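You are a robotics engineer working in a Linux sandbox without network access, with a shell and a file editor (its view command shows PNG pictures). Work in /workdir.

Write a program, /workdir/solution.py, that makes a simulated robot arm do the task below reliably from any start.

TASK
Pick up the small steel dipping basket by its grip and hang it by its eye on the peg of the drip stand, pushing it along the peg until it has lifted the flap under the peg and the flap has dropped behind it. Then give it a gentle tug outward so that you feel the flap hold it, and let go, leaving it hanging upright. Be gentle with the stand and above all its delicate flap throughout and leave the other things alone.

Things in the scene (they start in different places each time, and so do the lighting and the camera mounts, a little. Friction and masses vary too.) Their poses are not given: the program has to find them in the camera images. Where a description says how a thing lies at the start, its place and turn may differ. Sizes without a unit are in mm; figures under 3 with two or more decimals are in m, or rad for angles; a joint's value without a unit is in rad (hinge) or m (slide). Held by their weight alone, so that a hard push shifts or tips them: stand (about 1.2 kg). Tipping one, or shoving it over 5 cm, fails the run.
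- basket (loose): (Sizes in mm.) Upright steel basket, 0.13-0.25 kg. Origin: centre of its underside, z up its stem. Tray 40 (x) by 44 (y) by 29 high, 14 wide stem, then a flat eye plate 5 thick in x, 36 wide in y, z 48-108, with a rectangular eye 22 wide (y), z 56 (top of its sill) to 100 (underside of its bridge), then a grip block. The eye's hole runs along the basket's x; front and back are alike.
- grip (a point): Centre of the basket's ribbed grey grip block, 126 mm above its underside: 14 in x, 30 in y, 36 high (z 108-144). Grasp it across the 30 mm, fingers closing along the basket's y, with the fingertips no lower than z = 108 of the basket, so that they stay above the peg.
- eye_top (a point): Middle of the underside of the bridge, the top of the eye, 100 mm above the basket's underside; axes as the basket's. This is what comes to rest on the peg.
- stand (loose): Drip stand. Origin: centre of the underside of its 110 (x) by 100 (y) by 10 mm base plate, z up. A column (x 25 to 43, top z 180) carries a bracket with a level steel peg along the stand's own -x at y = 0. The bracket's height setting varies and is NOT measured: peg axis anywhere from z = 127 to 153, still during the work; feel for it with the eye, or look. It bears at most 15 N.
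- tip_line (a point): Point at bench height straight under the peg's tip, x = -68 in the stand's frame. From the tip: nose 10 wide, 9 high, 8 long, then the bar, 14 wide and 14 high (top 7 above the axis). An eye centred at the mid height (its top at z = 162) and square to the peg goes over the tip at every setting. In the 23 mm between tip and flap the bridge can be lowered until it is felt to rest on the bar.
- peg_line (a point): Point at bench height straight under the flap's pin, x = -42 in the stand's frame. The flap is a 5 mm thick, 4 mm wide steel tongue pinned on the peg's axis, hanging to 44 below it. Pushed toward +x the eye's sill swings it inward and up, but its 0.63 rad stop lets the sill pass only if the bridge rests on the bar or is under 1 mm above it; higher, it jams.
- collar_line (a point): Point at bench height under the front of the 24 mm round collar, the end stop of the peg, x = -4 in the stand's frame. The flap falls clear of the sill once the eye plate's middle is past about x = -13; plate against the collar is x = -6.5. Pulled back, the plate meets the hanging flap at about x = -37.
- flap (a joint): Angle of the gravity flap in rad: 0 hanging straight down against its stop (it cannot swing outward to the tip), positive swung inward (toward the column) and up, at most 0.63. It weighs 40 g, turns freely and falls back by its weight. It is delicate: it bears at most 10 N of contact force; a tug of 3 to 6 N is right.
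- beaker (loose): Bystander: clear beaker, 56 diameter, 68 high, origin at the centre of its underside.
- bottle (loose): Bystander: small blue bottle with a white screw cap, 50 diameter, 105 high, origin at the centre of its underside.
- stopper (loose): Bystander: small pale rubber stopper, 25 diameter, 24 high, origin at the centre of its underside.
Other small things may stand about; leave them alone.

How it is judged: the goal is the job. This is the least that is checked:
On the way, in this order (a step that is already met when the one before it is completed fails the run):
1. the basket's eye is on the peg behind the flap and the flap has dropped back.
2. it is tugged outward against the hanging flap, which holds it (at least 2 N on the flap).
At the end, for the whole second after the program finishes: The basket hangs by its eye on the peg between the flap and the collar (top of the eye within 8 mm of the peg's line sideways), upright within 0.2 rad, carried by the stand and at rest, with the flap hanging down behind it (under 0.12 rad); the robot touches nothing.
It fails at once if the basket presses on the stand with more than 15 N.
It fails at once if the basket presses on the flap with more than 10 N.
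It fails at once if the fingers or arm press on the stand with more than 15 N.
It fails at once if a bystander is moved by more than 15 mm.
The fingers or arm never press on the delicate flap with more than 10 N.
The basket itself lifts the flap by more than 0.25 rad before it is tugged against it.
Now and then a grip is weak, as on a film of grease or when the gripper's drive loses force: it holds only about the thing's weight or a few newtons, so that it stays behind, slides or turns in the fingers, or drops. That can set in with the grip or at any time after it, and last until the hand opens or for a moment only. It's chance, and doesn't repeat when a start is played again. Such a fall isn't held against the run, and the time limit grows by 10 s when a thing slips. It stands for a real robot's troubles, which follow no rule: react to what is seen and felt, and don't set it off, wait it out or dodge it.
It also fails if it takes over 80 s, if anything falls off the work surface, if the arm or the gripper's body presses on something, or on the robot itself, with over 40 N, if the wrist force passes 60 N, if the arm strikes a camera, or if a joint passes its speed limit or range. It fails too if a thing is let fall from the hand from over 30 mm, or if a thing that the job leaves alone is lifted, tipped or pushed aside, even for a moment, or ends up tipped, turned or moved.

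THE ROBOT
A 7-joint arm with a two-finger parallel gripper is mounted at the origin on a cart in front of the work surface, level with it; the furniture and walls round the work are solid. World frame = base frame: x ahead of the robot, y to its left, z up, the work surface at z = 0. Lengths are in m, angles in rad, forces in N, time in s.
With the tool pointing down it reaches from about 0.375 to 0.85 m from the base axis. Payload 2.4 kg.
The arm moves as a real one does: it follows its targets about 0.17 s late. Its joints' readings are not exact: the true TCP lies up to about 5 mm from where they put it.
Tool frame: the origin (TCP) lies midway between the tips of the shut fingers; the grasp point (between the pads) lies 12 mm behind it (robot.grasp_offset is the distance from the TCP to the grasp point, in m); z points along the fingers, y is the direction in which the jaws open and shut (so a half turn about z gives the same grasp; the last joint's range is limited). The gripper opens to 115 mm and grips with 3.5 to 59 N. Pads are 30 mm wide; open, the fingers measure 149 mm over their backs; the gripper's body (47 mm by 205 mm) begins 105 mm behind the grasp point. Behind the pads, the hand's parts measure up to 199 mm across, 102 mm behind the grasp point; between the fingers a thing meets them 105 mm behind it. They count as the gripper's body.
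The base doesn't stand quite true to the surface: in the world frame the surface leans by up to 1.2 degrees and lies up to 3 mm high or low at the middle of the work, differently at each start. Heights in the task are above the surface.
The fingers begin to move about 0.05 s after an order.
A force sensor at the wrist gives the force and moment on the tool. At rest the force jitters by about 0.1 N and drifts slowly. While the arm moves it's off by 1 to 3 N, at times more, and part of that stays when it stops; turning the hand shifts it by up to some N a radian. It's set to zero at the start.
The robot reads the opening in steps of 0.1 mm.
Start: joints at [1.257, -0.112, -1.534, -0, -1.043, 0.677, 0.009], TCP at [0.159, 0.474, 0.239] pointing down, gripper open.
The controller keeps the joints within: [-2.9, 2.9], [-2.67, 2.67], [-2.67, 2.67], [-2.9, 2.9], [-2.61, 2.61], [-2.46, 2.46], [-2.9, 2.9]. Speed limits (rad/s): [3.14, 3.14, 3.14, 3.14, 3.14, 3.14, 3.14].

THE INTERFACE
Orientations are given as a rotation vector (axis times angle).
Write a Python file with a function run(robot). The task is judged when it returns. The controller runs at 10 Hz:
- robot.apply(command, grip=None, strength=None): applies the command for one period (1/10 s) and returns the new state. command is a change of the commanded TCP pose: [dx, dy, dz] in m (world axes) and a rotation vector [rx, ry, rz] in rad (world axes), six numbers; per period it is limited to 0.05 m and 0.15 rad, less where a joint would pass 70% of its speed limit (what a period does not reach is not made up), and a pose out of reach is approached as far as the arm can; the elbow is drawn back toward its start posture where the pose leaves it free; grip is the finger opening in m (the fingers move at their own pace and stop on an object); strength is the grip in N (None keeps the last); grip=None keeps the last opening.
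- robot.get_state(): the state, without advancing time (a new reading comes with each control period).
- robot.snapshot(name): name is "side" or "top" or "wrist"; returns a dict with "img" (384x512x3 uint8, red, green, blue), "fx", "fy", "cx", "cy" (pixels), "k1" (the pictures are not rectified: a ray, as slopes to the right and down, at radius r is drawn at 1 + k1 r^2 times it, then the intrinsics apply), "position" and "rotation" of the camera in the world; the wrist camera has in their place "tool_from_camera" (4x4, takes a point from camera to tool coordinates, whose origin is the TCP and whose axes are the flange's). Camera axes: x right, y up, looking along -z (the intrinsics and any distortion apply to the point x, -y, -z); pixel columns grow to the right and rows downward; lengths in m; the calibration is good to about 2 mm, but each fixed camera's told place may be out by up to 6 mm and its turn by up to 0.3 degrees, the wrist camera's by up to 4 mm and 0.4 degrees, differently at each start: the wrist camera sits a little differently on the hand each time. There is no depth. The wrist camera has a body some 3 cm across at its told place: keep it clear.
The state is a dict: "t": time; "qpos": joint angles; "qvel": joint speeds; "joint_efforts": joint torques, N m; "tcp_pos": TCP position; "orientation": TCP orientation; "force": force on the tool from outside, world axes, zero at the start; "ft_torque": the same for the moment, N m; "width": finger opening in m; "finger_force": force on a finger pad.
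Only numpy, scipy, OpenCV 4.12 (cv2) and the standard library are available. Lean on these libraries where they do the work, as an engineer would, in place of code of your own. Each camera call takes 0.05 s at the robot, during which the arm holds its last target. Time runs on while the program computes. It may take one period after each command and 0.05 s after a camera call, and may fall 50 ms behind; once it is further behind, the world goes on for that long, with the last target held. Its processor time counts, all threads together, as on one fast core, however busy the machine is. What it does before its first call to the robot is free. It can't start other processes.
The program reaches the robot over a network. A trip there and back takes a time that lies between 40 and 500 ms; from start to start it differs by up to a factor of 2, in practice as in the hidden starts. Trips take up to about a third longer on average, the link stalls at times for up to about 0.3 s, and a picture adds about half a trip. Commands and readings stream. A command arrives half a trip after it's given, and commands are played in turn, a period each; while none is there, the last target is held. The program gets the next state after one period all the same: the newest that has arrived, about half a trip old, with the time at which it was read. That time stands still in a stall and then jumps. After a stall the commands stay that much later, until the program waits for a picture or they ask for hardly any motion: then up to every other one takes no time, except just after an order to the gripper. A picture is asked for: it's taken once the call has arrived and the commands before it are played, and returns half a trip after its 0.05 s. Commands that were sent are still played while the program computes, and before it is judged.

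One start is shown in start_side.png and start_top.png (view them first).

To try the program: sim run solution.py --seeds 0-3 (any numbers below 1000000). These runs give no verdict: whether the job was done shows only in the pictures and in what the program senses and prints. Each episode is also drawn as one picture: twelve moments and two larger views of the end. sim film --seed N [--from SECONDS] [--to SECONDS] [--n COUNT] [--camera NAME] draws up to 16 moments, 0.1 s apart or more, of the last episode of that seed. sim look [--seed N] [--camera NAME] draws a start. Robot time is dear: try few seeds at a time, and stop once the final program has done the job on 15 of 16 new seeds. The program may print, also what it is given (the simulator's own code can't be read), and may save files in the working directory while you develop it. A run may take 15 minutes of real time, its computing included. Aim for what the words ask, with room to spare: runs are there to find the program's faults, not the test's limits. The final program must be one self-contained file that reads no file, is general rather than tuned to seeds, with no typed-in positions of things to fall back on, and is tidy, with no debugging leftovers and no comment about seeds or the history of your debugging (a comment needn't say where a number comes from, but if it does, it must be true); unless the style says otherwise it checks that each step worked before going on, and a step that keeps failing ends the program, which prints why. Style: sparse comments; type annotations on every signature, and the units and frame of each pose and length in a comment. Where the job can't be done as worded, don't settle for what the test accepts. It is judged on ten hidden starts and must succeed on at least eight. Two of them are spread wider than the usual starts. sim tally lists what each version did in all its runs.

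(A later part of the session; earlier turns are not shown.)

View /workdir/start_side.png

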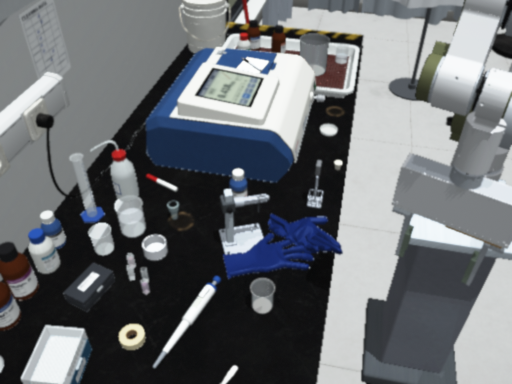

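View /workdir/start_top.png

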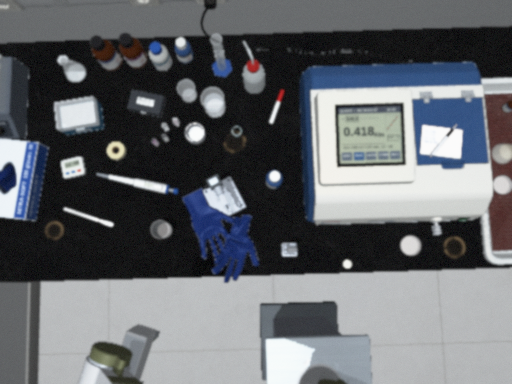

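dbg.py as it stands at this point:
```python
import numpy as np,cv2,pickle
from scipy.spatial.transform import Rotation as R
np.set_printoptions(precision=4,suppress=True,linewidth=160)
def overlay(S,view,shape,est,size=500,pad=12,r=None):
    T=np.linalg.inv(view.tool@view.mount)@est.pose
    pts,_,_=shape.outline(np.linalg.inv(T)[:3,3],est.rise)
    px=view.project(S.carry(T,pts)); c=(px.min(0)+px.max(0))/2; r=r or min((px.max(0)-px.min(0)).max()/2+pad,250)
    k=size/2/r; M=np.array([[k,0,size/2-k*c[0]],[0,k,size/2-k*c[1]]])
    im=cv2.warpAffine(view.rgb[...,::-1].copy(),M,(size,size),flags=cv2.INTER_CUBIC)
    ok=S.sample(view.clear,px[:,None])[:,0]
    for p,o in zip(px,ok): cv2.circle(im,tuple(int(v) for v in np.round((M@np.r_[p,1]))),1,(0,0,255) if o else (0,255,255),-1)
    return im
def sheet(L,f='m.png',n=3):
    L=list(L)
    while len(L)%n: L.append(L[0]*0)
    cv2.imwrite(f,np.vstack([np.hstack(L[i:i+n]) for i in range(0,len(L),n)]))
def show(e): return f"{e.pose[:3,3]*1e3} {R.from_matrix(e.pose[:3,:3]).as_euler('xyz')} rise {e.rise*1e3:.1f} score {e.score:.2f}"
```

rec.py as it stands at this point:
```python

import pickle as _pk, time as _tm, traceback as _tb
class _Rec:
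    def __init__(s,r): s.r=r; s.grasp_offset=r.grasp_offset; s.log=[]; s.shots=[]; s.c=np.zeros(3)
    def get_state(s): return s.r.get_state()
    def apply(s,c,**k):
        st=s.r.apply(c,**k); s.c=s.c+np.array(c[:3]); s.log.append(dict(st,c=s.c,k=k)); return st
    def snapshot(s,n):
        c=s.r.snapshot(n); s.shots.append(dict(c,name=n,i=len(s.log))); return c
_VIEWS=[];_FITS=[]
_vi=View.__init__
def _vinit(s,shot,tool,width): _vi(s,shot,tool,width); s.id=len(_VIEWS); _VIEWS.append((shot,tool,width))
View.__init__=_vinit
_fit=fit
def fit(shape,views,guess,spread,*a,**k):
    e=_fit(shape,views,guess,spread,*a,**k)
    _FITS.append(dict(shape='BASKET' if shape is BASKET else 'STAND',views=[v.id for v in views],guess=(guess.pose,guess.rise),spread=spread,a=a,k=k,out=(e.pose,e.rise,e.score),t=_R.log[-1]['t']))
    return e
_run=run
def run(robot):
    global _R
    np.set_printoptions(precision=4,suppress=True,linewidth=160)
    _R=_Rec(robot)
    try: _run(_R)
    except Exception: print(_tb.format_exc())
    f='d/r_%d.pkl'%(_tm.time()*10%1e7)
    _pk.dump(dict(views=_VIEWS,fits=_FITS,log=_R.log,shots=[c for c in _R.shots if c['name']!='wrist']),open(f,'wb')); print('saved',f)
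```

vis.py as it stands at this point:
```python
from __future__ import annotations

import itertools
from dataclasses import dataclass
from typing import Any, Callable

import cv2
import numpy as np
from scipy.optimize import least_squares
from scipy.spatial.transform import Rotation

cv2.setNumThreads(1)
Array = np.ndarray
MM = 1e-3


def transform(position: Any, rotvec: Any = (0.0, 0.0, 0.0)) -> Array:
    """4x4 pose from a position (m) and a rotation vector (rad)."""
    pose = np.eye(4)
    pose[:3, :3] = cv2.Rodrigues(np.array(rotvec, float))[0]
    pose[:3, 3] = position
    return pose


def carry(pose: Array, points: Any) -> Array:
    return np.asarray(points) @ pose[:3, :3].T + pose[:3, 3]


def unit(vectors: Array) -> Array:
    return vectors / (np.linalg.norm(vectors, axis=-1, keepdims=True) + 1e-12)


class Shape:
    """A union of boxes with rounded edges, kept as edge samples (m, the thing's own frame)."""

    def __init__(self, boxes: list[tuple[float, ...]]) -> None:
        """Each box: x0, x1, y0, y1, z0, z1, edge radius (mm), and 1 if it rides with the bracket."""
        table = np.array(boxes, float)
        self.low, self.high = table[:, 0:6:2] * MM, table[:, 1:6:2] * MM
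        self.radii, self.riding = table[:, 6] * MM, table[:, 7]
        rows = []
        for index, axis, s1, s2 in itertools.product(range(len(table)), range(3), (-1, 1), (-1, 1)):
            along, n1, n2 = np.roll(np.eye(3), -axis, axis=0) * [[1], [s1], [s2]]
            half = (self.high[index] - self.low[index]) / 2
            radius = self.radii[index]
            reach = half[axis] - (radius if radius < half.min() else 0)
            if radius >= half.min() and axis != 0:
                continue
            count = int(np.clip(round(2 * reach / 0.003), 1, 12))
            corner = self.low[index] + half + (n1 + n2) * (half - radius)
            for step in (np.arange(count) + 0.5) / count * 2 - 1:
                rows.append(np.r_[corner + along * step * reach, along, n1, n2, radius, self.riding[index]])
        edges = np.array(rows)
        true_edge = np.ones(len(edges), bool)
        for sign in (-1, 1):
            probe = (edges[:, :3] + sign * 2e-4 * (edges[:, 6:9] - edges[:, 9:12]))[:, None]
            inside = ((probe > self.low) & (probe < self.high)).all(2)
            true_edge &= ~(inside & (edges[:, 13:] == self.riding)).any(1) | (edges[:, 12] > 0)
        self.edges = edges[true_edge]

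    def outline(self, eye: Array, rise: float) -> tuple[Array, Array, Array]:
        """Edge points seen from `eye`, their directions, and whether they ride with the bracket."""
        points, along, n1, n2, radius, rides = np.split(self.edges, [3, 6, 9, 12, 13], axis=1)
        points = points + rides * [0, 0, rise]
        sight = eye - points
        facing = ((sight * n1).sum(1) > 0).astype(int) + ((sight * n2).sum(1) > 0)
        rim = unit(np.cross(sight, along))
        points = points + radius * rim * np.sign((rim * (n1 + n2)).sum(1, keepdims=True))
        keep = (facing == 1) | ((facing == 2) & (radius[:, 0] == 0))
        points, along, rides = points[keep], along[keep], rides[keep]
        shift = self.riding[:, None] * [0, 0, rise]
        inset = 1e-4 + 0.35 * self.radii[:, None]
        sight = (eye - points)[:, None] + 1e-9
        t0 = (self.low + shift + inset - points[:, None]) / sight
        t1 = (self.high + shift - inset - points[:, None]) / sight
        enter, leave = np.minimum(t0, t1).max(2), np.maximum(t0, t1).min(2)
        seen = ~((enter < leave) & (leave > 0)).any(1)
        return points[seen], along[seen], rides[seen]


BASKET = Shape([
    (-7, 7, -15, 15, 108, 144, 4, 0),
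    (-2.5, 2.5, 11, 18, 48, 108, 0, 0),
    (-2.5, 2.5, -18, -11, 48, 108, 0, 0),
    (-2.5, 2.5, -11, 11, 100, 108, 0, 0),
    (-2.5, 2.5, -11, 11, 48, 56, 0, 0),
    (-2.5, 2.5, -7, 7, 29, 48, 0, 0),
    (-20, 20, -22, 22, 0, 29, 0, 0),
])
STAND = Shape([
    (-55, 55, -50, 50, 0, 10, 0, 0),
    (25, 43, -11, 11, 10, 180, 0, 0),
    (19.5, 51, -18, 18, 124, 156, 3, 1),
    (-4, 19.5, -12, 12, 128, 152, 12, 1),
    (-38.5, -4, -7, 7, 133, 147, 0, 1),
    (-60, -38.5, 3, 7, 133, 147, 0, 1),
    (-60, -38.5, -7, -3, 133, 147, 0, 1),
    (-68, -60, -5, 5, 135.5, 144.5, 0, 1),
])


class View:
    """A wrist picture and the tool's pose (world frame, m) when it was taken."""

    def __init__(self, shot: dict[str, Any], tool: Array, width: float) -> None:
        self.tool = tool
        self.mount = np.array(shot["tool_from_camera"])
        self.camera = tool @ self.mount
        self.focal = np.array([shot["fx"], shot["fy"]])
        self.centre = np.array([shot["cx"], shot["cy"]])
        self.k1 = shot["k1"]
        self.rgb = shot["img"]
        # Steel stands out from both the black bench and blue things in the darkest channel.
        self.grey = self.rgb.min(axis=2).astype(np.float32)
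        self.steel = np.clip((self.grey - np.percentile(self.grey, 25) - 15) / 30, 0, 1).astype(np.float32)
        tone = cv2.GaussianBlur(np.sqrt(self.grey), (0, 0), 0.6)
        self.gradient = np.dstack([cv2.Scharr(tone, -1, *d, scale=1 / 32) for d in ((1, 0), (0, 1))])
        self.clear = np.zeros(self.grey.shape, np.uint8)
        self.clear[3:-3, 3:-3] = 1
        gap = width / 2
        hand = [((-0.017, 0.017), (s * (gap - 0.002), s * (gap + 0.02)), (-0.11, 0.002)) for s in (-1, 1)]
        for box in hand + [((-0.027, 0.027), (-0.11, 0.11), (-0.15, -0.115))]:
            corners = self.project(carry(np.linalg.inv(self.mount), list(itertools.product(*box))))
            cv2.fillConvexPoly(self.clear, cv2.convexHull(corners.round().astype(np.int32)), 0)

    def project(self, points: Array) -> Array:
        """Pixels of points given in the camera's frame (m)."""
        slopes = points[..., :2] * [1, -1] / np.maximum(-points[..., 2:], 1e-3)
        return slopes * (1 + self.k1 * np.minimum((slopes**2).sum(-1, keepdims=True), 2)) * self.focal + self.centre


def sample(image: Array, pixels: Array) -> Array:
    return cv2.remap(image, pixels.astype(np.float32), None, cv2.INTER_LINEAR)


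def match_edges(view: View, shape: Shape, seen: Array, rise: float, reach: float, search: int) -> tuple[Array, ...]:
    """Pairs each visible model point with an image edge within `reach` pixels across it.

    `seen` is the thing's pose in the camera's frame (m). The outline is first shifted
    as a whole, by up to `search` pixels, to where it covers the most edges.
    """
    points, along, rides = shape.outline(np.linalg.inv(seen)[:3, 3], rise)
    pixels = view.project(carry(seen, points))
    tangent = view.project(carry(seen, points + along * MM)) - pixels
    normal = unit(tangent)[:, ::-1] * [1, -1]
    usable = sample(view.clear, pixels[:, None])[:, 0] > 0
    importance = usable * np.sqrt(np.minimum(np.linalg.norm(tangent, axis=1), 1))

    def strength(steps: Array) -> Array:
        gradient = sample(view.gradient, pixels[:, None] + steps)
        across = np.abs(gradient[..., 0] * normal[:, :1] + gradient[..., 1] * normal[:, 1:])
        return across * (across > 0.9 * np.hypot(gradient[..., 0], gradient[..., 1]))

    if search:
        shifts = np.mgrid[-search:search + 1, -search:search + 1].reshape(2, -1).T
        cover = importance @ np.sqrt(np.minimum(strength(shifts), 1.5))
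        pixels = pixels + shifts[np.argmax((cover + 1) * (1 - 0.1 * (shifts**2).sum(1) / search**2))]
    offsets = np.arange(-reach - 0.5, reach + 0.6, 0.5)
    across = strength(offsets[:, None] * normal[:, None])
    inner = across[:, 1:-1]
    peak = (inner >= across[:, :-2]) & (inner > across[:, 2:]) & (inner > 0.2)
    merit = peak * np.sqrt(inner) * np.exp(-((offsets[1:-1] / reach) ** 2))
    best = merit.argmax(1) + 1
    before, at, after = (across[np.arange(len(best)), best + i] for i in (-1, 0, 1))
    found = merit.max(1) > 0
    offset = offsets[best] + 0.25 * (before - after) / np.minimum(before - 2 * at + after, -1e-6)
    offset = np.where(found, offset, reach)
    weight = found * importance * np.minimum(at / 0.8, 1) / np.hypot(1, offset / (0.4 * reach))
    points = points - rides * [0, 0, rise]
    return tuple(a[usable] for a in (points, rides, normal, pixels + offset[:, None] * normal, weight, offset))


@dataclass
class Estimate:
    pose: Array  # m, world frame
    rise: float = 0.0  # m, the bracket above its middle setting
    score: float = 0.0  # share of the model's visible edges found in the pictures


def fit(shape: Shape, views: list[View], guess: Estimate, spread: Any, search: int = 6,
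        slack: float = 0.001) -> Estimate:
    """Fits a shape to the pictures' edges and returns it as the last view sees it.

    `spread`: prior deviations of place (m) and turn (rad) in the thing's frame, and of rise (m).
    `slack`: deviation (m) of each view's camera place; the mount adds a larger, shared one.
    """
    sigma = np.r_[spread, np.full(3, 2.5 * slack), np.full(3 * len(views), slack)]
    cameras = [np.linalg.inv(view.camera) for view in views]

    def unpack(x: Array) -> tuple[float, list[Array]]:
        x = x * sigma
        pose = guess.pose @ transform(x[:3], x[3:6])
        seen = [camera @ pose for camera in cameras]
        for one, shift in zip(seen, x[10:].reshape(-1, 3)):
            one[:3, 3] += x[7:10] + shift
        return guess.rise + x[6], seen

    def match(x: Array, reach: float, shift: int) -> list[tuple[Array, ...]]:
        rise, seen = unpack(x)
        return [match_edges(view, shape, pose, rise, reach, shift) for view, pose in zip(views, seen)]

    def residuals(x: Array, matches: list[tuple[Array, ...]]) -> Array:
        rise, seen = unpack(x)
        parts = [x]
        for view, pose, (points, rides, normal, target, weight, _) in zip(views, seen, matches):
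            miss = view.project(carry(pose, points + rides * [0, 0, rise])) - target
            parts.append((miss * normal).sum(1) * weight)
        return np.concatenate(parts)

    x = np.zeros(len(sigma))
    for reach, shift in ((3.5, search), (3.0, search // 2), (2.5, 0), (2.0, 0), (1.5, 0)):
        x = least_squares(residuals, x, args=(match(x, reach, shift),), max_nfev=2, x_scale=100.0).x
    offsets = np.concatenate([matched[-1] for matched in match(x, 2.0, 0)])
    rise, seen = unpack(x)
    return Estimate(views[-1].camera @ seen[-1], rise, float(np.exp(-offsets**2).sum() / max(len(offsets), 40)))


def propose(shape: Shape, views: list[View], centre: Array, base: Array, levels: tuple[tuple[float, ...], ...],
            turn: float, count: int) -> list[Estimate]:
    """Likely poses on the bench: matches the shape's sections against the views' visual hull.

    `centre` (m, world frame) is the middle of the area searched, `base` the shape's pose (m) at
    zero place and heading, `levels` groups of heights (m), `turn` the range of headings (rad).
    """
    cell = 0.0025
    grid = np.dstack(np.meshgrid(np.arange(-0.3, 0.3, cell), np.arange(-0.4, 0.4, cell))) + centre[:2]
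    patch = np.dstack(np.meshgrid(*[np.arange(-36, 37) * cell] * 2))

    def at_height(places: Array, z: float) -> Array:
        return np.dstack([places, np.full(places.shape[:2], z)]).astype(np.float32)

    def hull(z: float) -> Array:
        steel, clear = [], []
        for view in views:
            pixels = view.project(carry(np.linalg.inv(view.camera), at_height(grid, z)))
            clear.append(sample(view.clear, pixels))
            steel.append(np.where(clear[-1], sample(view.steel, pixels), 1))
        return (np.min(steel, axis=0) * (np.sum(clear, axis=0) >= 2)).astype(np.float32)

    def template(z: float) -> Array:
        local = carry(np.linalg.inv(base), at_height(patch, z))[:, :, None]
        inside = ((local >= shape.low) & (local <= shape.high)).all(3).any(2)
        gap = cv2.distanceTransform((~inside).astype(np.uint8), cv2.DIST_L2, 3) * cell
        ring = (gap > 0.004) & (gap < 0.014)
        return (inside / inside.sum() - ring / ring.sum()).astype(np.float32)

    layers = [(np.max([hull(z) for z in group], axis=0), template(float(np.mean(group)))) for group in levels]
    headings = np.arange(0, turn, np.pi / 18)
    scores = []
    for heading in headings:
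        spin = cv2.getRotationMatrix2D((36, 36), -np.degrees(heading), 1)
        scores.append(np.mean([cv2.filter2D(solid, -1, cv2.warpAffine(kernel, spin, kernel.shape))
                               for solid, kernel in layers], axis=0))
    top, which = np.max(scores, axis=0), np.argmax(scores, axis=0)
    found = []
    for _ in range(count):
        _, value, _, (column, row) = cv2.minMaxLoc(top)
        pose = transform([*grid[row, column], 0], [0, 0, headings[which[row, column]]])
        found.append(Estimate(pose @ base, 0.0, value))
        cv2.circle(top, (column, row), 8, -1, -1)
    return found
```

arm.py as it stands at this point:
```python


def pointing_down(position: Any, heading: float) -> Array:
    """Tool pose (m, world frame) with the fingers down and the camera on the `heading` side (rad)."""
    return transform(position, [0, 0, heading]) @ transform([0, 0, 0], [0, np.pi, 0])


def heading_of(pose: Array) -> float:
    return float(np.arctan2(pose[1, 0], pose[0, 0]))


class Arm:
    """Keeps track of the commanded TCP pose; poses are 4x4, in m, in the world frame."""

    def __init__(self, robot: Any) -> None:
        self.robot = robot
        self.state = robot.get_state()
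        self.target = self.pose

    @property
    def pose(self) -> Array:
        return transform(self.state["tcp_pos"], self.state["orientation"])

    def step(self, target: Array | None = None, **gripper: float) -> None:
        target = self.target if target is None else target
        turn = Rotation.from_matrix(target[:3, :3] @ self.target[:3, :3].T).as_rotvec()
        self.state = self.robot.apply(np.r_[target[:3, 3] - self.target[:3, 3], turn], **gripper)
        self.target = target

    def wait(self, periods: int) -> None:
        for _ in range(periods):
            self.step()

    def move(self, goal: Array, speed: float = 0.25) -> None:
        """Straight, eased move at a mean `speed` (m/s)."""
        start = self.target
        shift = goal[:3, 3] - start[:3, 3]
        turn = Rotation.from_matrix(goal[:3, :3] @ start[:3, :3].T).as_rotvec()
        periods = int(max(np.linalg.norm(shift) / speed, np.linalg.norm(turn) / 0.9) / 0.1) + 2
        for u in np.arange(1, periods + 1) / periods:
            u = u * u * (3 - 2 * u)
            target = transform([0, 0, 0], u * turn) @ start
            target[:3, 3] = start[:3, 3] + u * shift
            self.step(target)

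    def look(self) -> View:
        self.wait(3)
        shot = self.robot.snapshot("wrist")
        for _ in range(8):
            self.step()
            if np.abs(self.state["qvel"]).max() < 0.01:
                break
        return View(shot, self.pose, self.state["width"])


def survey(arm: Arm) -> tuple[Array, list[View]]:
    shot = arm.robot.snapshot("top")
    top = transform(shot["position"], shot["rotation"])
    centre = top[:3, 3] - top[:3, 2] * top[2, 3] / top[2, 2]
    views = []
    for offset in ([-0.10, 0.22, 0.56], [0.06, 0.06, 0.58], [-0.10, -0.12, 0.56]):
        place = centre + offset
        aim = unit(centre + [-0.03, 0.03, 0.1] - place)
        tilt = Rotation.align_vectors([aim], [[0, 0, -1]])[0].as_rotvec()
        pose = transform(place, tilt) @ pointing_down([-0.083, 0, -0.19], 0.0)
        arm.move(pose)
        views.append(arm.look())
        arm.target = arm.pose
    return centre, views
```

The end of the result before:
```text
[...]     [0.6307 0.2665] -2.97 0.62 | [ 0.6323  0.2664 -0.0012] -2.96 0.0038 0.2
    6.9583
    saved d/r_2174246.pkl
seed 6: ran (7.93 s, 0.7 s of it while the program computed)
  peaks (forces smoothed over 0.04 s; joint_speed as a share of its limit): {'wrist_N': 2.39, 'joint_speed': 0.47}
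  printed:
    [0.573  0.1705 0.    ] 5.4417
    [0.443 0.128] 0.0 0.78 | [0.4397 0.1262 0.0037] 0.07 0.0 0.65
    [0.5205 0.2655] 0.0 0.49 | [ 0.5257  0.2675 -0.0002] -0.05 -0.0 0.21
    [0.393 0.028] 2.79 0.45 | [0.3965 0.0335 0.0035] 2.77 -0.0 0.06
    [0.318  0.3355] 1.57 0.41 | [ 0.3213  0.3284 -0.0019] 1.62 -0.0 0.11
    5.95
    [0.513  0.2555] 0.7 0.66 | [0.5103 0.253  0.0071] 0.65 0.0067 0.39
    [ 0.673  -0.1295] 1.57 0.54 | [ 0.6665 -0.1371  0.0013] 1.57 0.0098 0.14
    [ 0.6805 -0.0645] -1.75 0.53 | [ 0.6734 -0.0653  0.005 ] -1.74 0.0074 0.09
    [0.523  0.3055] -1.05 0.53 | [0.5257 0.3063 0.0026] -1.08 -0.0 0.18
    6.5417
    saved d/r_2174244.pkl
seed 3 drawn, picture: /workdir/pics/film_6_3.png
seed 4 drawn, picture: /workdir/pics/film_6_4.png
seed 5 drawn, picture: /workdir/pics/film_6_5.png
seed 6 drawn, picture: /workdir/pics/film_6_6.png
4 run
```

```bash
cd /workdir; sed -i "s|f='d/r_%d.pkl'%(_tm.time()\*10%1e7)|f='d/r_%06d.pkl'%(_VIEWS[0][0]['fx']*1e7%1e6)|" rec.py
cat > t3.py <<'E'
from dbg import *; import vis as S,sys,glob
L=[]
for f in sorted(glob.glob('d/r_*.pkl')):
    D=pickle.load(open(f,'rb')); V=[S.View(*v) for v in D['views'][:3]]
    L+=[v.rgb[...,::-1] for v in V]
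    print(f)
    for lv in (((0.135,),(0.118,)),((0.135,),(0.118,),(0.08,)),((0.135,),(0.104,),(0.052,))):
      print(lv)
      for c in S.propose(S.BASKET,V,np.array([.58,.175,0]),np.eye(4),lv,np.pi,4):
        e=S.fit(S.BASKET,V,c,[.01,.01,.005,.012,.012,.2,.01],4); print(round(c.score,2),show(e))
sheet(L)
E
python3 t3.py
```

View /workdir/m.png

```text
d/r_2174238.pkl
((0.135,), (0.118,))
0.7 [433.4973 169.5123  -4.2263] [-0.0069 -0.0114  0.6127] rise 0.0 score 0.53
0.61 [353.2214 455.3472   0.0341] [-0.0005  0.0013  0.6524] rise 0.0 score 0.08
0.59 [348.6936 340.3748   1.4894] [ 0.0012 -0.0008  1.4764] rise 0.0 score 0.09
0.58 [670.2188 312.454   -2.1526] [0.011  0.0047 0.7251] rise 0.0 score 0.30
((0.135,), (0.118,), (0.08,))
0.62 [433.6267 169.4705  -4.3644] [-0.0078 -0.0119  0.597 ] rise -0.0 score 0.53
0.5 [356.147  449.0828  -4.6342] [ 0.     -0.0037  0.5577] rise 0.0 score 0.09
0.47 [670.3568 310.2377   0.6847] [-0.0001  0.0041  0.9593] rise 0.0 score 0.25
0.45 [351.0712 459.9482  -0.689 ] [0.0005 0.0009 0.7533] rise 0.0 score 0.09
((0.135,), (0.104,), (0.052,))
0.57 [433.5399 169.5165  -4.1882] [-0.0072 -0.0114  0.6099] rise 0.0 score 0.53
0.52 [352.8611 456.5946  -0.4621] [0.0008 0.0013 0.6375] rise 0.0 score 0.08
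0.48 [ 680.8729 -130.376     1.5741] [-0.0208  0.0059  1.5746] rise 0.0 score 0.10
0.44 [463.5658 434.7092  15.2346] [0.0085 0.001  1.5116] rise -0.0 score 0.24
d/r_2174244.pkl
((0.135,), (0.118,))
0.76 [439.7526 126.2336   3.726 ] [0.0037 0.01   0.0683] rise 0.0 score 0.65
0.69 [525.778  267.0142  -0.1997] [ 0.0061 -0.0031 -0.0795] rise -0.0 score 0.21
0.66 [396.5378  36.9889   2.5862] [0.0008 0.0035 2.7859] rise -0.0 score 0.06
0.64 [ 676.1895 -138.435    -1.3356] [-0.0091 -0.0073  1.5792] rise 0.0 score 0.12
((0.135,), (0.118,), (0.08,))
0.7 [439.7526 126.2336   3.726 ] [0.0037 0.01   0.0683] rise 0.0 score 0.65
0.55 [ 677.5405 -146.1303   -5.3938] [-0.0113  0.0016  1.5533] rise 0.0 score 0.10
0.5 [353.8166 446.3966  -5.1033] [ 0.0012 -0.0009  0.2219] rise 0.0 score 0.10
0.47 [693.7127  83.26    -4.3713] [-0.0102 -0.0059 -0.1003] rise -0.0 score 0.23
((0.135,), (0.104,), (0.052,))
0.63 [439.7526 126.2336   3.726 ] [0.0037 0.01   0.0683] rise 0.0 score 0.65
0.51 [350.1854 464.8456  -3.9989] [-0.0011 -0.0082  0.584 ] rise -0.0 score 0.11
0.43 [333.1005 470.6719   0.7218] [0.0009 0.0018 0.8191] rise 0.0 score 0.04
0.42 [344.2655 -47.6736   1.7563] [-0.001   0.0028  2.4397] rise -0.0 score 0.14
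d/r_2174246.pkl
((0.135,), (0.118,))
0.64 [355.8968 340.1549   0.4633] [ 0.0005 -0.0006  1.6055] rise -0.0 score 0.12
0.59 [363.5433 -40.2223  -1.4053] [ 0.0014 -0.0037  2.5808] rise 0.0 score 0.08
0.55 [351.6659 206.9236   4.4263] [ 0.0012 -0.0023  2.5394] rise 0.0 score 0.20
0.55 [ 663.9037 -133.1374    4.4113] [-0.0017 -0.0098 -0.0055] rise -0.0 score 0.11
((0.135,), (0.118,), (0.08,))
0.45 [363.0889 452.4295  -3.7955] [-0.0003 -0.0028  0.3864] rise 0.0 score 0.10
0.45 [364.1499 -39.4828  -0.5767] [ 0.0005 -0.0037  2.565 ] rise -0.0 score 0.07
0.45 [ 663.9037 -133.1374    4.4113] [-0.0017 -0.0098 -0.0055] rise -0.0 score 0.11
0.43 [446.6192  83.8716  -7.3499] [0.0065 0.0027 2.9633] rise 0.0 score 0.24
((0.135,), (0.104,), (0.052,))
0.48 [444.6712  83.0238  -1.4577] [ 0.0066 -0.0071  0.7101] rise -0.0 score 0.66
0.45 [346.0637 457.6536  -0.8606] [-0.     -0.0003  0.8288] rise 0.0 score 0.07
0.45 [335.0574 472.6613  -1.2008] [0.0002 0.0002 0.5441] rise 0.0 score 0.09
0.44 [344.7445 209.6003  -6.9773] [-0.0051 -0.0024  2.5537] rise -0.0 score 0.17
```

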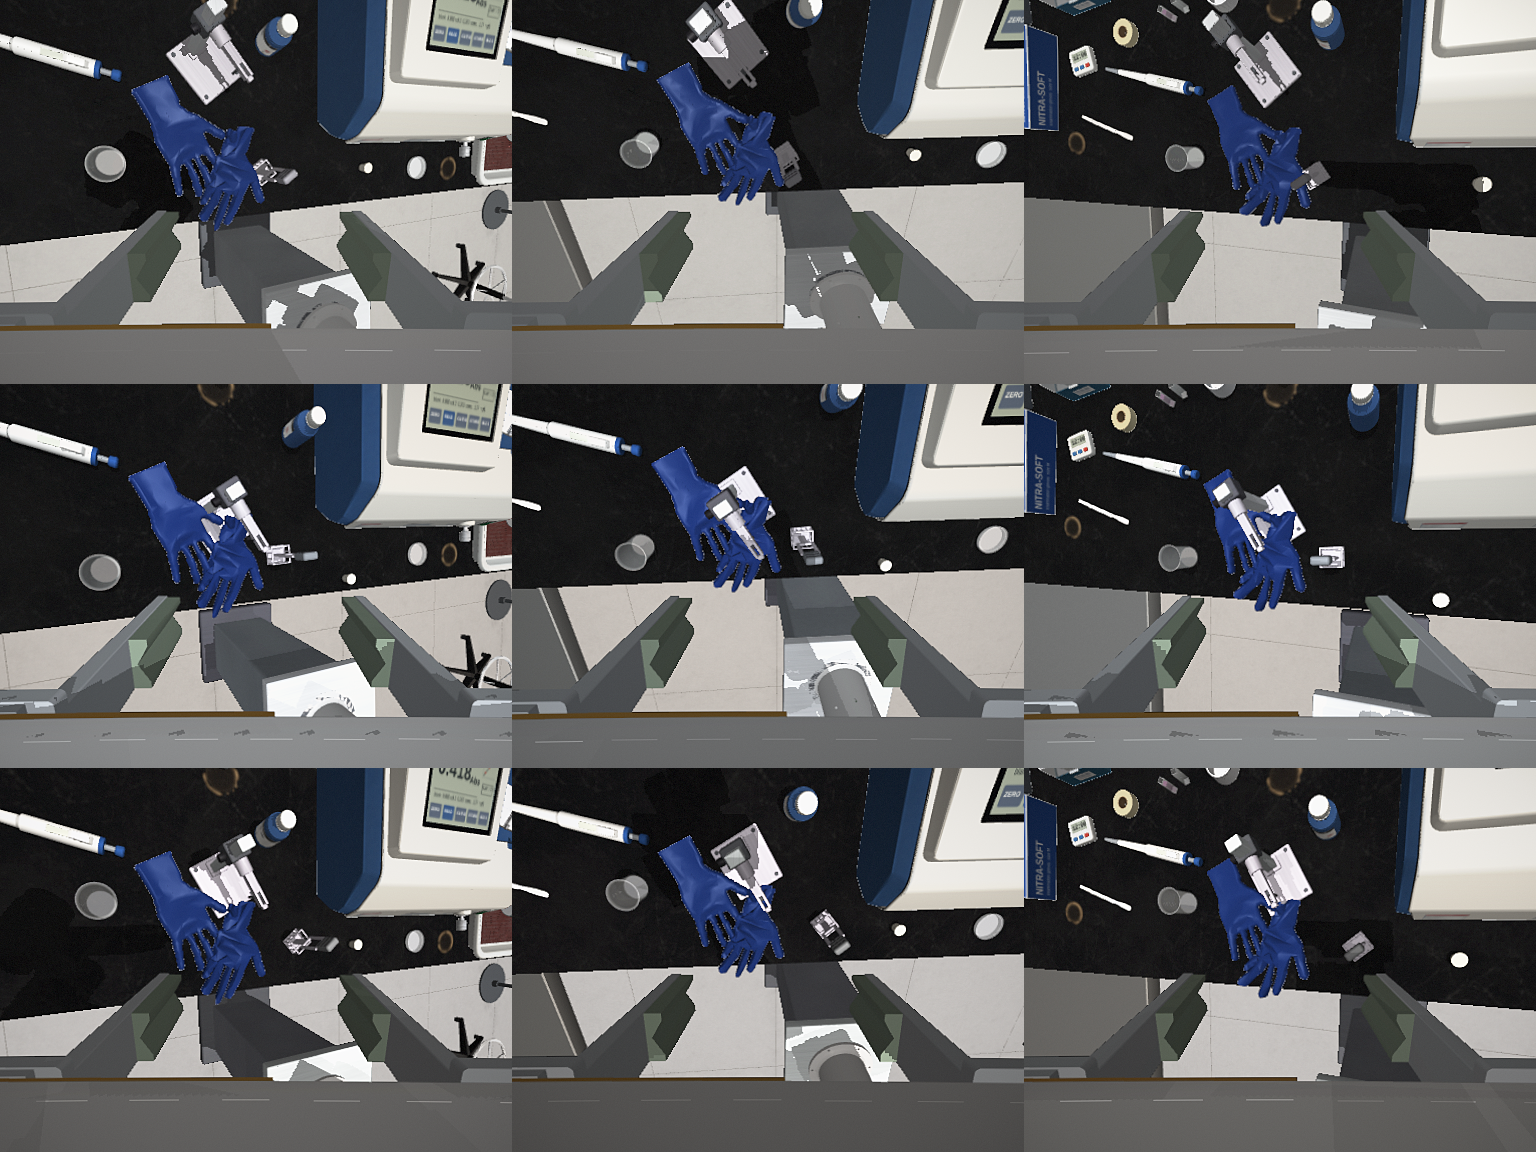

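```bash
cd /workdir; cat > t4.py <<'E'
from dbg import *; import vis as S,glob
exec(open('arm.py').read().split('class Arm')[0],S.__dict__)
D=pickle.load(open(sorted(glob.glob('d/r_*.pkl'))[0],'rb')); shot=D['views'][0][0]
rng=np.random.default_rng(0)
B=np.c_[rng.uniform(.36,.54,500),rng.uniform(0,.3,500),np.full(500,.14)]
T=np.c_[rng.uniform(.48,.74,500),rng.uniform(.15,.44,500),np.full(500,.17)]
C=np.array([.58,.175,0])
def cov(off,aimo,yaw):
    place=C+off; aim=S.unit(C+aimo-place); tilt=R.align_vectors([aim],[[0,0,-1]])[0].as_rotvec()
    v=S.View(shot,S.transform(place,tilt)@S.pointing_down([-.083,0,-.19],yaw),.115)
    return [S.sample(v.clear,v.project(S.carry(np.linalg.inv(v.camera),P))[:,None])[:,0].mean() for P in (B,T)]
for off in ([-0.10, 0.22, 0.58], [0.04, 0.06, 0.6], [-0.10, -0.10, 0.58],[-.15,.2,.56],[-.12,-.06,.56]):
    r=sorted([(round(sum(c:=cov(off,[ax,ay,.1],yaw)),2),np.round(c,2).tolist(),ax,ay,yaw) for ax in (-.03,0,.03,.06) for ay in (0.03,0.07,.11) for yaw in (-.3,0,.3,.6,.9)])[::-1]
    print(off,*r[:5],sep='\n  ')
E
python3 t4.py
```

```text
[-0.1, 0.22, 0.58]
  (np.float64(1.98), [1.0, 0.99], 0, 0.03, -0.3)
  (np.float64(1.96), [0.99, 0.97], 0, 0.07, -0.3)
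  (np.float64(1.96), [0.96, 1.0], 0.03, 0.11, -0.3)
  (np.float64(1.95), [0.99, 0.96], 0.03, 0.07, 0.9)
  (np.float64(1.95), [0.96, 0.99], 0.03, 0.07, -0.3)
[0.04, 0.06, 0.6]
  (np.float64(1.96), [0.99, 0.98], 0, 0.03, -0.3)
  (np.float64(1.95), [0.98, 0.97], 0, 0.07, -0.3)
  (np.float64(1.94), [0.96, 0.98], 0.03, 0.11, -0.3)
  (np.float64(1.93), [1.0, 0.93], -0.03, 0.03, -0.3)
  (np.float64(1.93), [0.98, 0.95], 0, 0.11, -0.3)
[-0.1, -0.1, 0.58]
  (np.float64(1.96), [0.97, 0.99], 0, 0.03, -0.3)
  (np.float64(1.95), [0.97, 0.98], 0, 0.07, -0.3)
  (np.float64(1.94), [0.99, 0.94], -0.03, 0.03, -0.3)
  (np.float64(1.94), [0.95, 0.99], 0.03, 0.11, -0.3)
  (np.float64(1.93), [0.97, 0.96], 0, 0.11, -0.3)
[-0.15, 0.2, 0.56]
  (np.float64(1.98), [0.99, 0.99], 0, 0.03, -0.3)
  (np.float64(1.96), [0.96, 1.0], 0.03, 0.11, -0.3)
  (np.float64(1.96), [0.96, 1.0], 0.03, 0.07, -0.3)
  (np.float64(1.95), [0.99, 0.97], 0, 0.07, -0.3)
  (np.float64(1.95), [0.96, 1.0], 0.03, 0.03, -0.3)
[-0.12, -0.06, 0.56]
  (np.float64(1.95), [0.96, 0.98], 0, 0.03, -0.3)
  (np.float64(1.94), [0.95, 0.99], 0.03, 0.11, -0.3)
  (np.float64(1.92), [0.96, 0.96], 0, 0.07, -0.3)
  (np.float64(1.92), [0.93, 0.99], 0.03, 0.07, -0.3)
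  (np.float64(1.92), [0.93, 0.99], 0.03, 0.03, -0.3)
```

```bash
cd /workdir; python3 - <<'E'
s=open('vis.py').read()
s=s.replace("""        self.steel = np.clip((self.grey - np.percentile(self.grey, 25) - 15) / 30, 0, 1).astype(np.float32)
""","""        smooth = cv2.GaussianBlur(self.grey, (0, 0), 0.8)
        bench = np.minimum(cv2.morphologyEx(smooth, cv2.MORPH_OPEN, np.ones((45, 45))), 45)
        blue = self.rgb[..., 2] > 1.5 * self.grey + 10
        self.steel = np.clip((smooth - bench - 8) / 16, 0, 1) * ~blue
""")
s=s.replace("- ring / ring.sum()","- 1.4 * ring / ring.sum()")
open('vis.py','w').write(s)
s=open('arm.py').read()
i=s.index("    for offset in (")
s=s[:i]+'''    for offset, aimed, heading in (([-0.10, 0.22, 0.57], [0.03, 0.07, 0.1], 0.9),
                                   ([0.04, 0.06, 0.59], [0.0, 0.03, 0.1], -0.3),
                                   ([-0.10, -0.10, 0.57], [0.0, 0.03, 0.1], -0.3)):
        tilt = Rotation.align_vectors([np.subtract(aimed, offset)], [[0, 0, -1]])[0].as_rotvec()
        arm.move(transform(centre + offset, tilt) @ pointing_down([-0.083, 0, -0.19], heading))
        views.append(arm.look())
        arm.target = arm.pose
    return centre, views


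def find(shape: Shape, views: list[View], proposals: list[Estimate]) -> Estimate:
    best = Estimate(np.eye(4))
    for proposal in proposals:
        result = fit(shape, views, proposal, [0.01, 0.01, 0.005, 0.012, 0.012, 0.2, 0.01], 4)
        best = max(best, result, key=lambda estimate: estimate.score)
        if best.score > 0.48:
            break
    return best
'''
open('arm.py','w').write(s)
E
python3 t3.py | grep -A2 '^(('
cat > e2.py <<'E'

inv=np.linalg.inv
def show(P): return f"{P[:3,3]*1e3} {Rotation.from_matrix(P[:3,:3]).as_euler('xyz')}"
def run(robot):
    arm=Arm(robot)
    centre,views=survey(arm)
    stand=find(STAND,views,propose(STAND,views,centre,np.eye(4),((0.17,),(0.13,0.14,0.15)),2*np.pi,6))
    b=find(BASKET,views,propose(BASKET,views,centre,np.eye(4),((0.135,),(0.118,),(0.052,)),np.pi,12))
    print('stand',show(stand.pose),stand.rise,stand.score,'basket',show(b.pose),b.score)
    if b.score<.33: return
    if b.pose[:3,0]@stand.pose[:3,0]<0: b.pose=b.pose@transform([0,0,0],[0,0,np.pi])
    arm.step(grip=0.07)
    arm.move(pointing_down(carry(b.pose,[0,0,.17]),heading_of(b.pose)))
    v=arm.look(); arm.target=arm.pose
    b=fit(BASKET,views+[v],b,[.005,.005,.005,.012,.012,.1,1e-4],8); print('close',show(b.pose),b.score)
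    arm.move(pointing_down(carry(b.pose,[0,0,.116]),heading_of(b.pose)),0.08)
    v=arm.look(); b=fit(BASKET,[v],b,[.003,.003,.002,.01,.01,.05,1e-4],5,1e-5); print('open',show(inv(v.tool)@b.pose),b.score,arm.state['force'])
    arm.step(grip=0.0,strength=30); arm.wait(6)
    v=arm.look(); b=fit(BASKET,[v],b,[.003,.003,.002,.03,.03,.05,1e-4],6,1e-5); print('shut',show(inv(v.tool)@b.pose),b.score,arm.state)
    held=inv(v.tool)@b.pose
    arm.move(transform([0,0,.015])@arm.target,.05)
    v=arm.look(); b=fit(BASKET,[v],Estimate(v.tool@held),[.003,.003,.002,.03,.03,.05,1e-4],6,1e-5); held=inv(v.tool)@b.pose; print('lift',show(held),b.score,arm.state['force'])
    def at(x,gap): return stand.pose@transform([x,0,.047+stand.rise+gap])@inv(held)
    g=at(-.1,.006); u=arm.target.copy(); u[2,3]=g[2,3]; arm.move(u,.1)
    arm.move(g,.15)
    for x in (-.085,-.055):
        if x>-.08: arm.move(at(x,.005),.02)
        else: arm.move(at(x,.006),.05)
        v=arm.look(); views.append(v)
        b=fit(BASKET,[v],Estimate(v.tool@held),[.003,.003,.002,.03,.03,.05,1e-4],6,1e-5); held=inv(v.tool)@b.pose
        stand=fit(STAND,views,stand,[.005,.005,.005,.012,.012,.05,.005],7)
        print('held',show(held),b.score,'stand',show(stand.pose),stand.rise,stand.score,'rel',show(inv(stand.pose)@b.pose),arm.state['t'])
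        arm.move(at(x,.005),.05)
    Rs=stand.pose[:3,:3]
    def F(): return Rs.T@arm.state['force']
    def go(d): arm.step(transform(Rs@np.array(d))@arm.target)
    arm.wait(5); f0=F(); print('down',len(robot.log),f0)
    for i in range(100):
        go([0,0,-.00012])
        if (F()-f0)[2]>2: break
    arm.wait(8); print('landed',i,len(robot.log),F()-f0)
    v=arm.look(); fit(BASKET,[v],Estimate(v.tool@held),[.003,.003,.002,.03,.03,.05,1e-4],6,1e-5)
    for i in range(112):
        f=F()-f0; go([.0004,0,np.clip((f[2]-2)*2e-5,-1e-4,1e-4)])
        if f[0]<-4: break
    arm.wait(6); print('pushed',i,len(robot.log),F()-f0)
    v=arm.look(); fit(BASKET,[v],Estimate(v.tool@held),[.003,.003,.002,.03,.03,.05,1e-4],6,1e-5); fit(STAND,[v],stand,[.003,.003,.001,.005,.005,.02,.001],6,1e-5)
    arm.move(transform([0,0,.0015])@arm.target);arm.move(transform(Rs@[-.02,0,0])@arm.target,.02); arm.wait(5); f0=F(); print('tug',len(robot.log))
    for i in range(110):
        go([-.00012,0,0])
        if (F()-f0)[0]>2.5: break
    arm.wait(8); print('tugged',i,len(robot.log),F()-f0)
    v=arm.look(); fit(BASKET,[v],Estimate(v.tool@held),[.003,.003,.002,.03,.03,.05,1e-4],6,1e-5)
    arm.move(transform(Rs@[.015,0,-.001])@arm.target,.02); arm.wait(3)
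    arm.step(grip=.06); arm.wait(6); arm.move(transform([0,0,.05])@arm.target,.08)
    v=arm.look()
E
cat > sh.py <<'E'
from dbg import *; import sys,importlib
S=importlib.import_module('solution' if len(glob_:=__import__('glob').glob('solution.py')) else 'vis')
D=pickle.load(open(sys.argv[1],'rb')); V=[S.View(*v) for v in D['views']]
L=[]
for f in D['fits']:
    if f['views'][-1]<3 and f['out'][2]<.3: continue
    im=overlay(S,V[f['views'][-1]],getattr(S,f['shape']),S.Estimate(*f['out']),380)
    cv2.putText(im,f"t{f['t']:.1f} v{f['views'][-1]} {f['out'][2]:.2f}",(5,15),0,.5,(0,255,0)); L.append(im)
sheet(L[:20],n=4)
E
cat vis.py arm.py e2.py rec.py > x.py; sim run x.py --seeds 4
```

```text
((0.135,), (0.118,))
0.83 [433.4973 169.5123  -4.2263] [-0.0069 -0.0114  0.6127] rise 0.0 score 0.53
0.53 [327.696   76.3501   2.9464] [ 0.0023 -0.0039  1.5641] rise -0.0 score 0.11
--
((0.135,), (0.118,), (0.08,))
0.69 [433.5515 169.4982  -4.2177] [-0.0073 -0.0117  0.6087] rise 0.0 score 0.53
0.41 [360.7911 447.2623  -6.871 ] [ 0.0013 -0.0059  0.2808] rise -0.0 score 0.12
--
((0.135,), (0.104,), (0.052,))
0.64 [433.4973 169.5123  -4.2263] [-0.0069 -0.0114  0.6127] rise 0.0 score 0.53
0.38 [353.0598 456.1383  -0.8353] [0.0001 0.0014 0.6428] rise -0.0 score 0.09
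--
((0.135,), (0.118,))
0.92 [439.7526 126.2336   3.726 ] [0.0037 0.01   0.0683] rise 0.0 score 0.65
0.68 [396.5378  36.9889   2.5862] [0.0008 0.0035 2.7859] rise -0.0 score 0.06
--
((0.135,), (0.118,), (0.08,))
0.74 [439.7526 126.2336   3.726 ] [0.0037 0.01   0.0683] rise 0.0 score 0.65
0.46 [691.521   84.3724  -2.5442] [-0.0063 -0.0067  0.0273] rise 0.0 score 0.21
--
((0.135,), (0.104,), (0.052,))
0.59 [439.7526 126.2336   3.726 ] [0.0037 0.01   0.0683] rise 0.0 score 0.65
0.39 [350.1854 464.8456  -3.9989] [-0.0011 -0.0082  0.584 ] rise -0.0 score 0.11
--
((0.135,), (0.118,))
0.67 [444.6864  83.0388  -1.4696] [ 0.0065 -0.0074  0.7033] rise 0.0 score 0.65
0.65 [344.1773 207.966   -3.7884] [-0.0021 -0.0035  2.5747] rise -0.0 score 0.20
--
((0.135,), (0.118,), (0.08,))
0.59 [446.7176  82.0816 -12.7078] [0.0034 0.0002 2.7267] rise -0.0 score 0.31
0.53 [350.4192 200.4432  -2.8658] [ 0.0025 -0.001   2.1063] rise 0.0 score 0.17
--
((0.135,), (0.104,), (0.052,))
0.62 [444.6677  83.0347  -1.4967] [ 0.0067 -0.0071  0.7103] rise -0.0 score 0.65
0.59 [343.8101 207.9388  -4.4381] [-0.002  -0.0038  2.5553] rise 0.0 score 0.22
seed 4: ran (59.75 s, 0.99 s of it while the program computed)
  peaks (forces smoothed over 0.04 s; joint_speed as a share of its limit): {'wrist_N': 16.79, 'joint_speed': 0.46}
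  printed:
    stand [631.0565 267.7382  -3.1776] [-0.0056  0.0104  0.3945] 0.004882931288902875 0.6358271648284395 basket [439.5665 237.1167  -0.6997] [ 0.0024 -0.0065  2.9226] 0.41121902564745455
    close [439.3007 237.7185  -1.9418] [-0.007   0.0045 -0.2436] 0.4195621812430825
    open [  0.3767  -1.1015 116.7425] [ 3.1326  0.001  -3.122 ] 0.4720680618213935 [ 0.439   2.5338 -0.0425]
    shut [  0.1788  -1.4802 116.3847] [ 3.1295  0.0023 -3.1263] 0.37506906079662783 {'t': 11.4917, 'qpos': array([ 0.5063, -0.0595, -1.7305, -0.0005, -0.9632,  0.5089,  0.7491]), 'qvel': array([-0.0008, -0.0002,  0.0003,  0.0002,  0.0017,  0.0003, -0.0002]), 'joint_efforts': array([  8.6   , -23.4731,  29.4591,  -3.8469,   4.0341,  -0.6534,   0.233 ]), 'tcp_pos': array([0.4398, 0.2386, 0.1136]), 'orientation': array([-0.3802, -3.1176,  0.0019]), 'force': array([0.0835, 2.4702, 1.4144]), 'ft_torque': array([0.0145, 0.0745, 0.0229]), 'finger_force': 29.99762713909149, 'width': 0.029887}
    lift [  0.1716  -0.5734 116.6158] [ 3.14    0.0029 -3.1271] 0.5560817919993483 [ 0.5464  2.3803 -2.5315]
    held [  0.8333  -0.5588 117.555 ] [ 3.1384  0.003  -3.1244] 0.6580023519057131 stand [632.5859 267.0393  -3.0095] [-0.0028  0.0117  0.4105] 0.005452766798006759 0.6847973480665142 rel [-87.3082   2.8896  56.5137] [-0.0056 -0.0004 -0.018 ] 15.1333
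    held [  1.3801  -0.6046 118.3246] [ 3.1367  0.0022 -3.1255] 0.5614798777289686 stand [632.4157 266.8108  -3.312 ] [-0.0029  0.0111  0.412 ] 0.005502011038307261 0.6758182612749374 rel [-55.5934   0.2111  56.7922] [-0.003   0.0021  0.0005] 17.5583
    down 150 [ 0.1887  1.1945 -2.3612]
    landed 99 258 [-1.3539  0.0557  8.1604]
    pushed 111 380 [ 0.1279  0.1336 -0.3428]
    tug 403
    tugged 94 506 [ 2.2381 -0.0891  0.2863]
    saved d/r_992404.pkl
seed 4 drawn, picture: /workdir/pics/film_7_4.png
1 run
```

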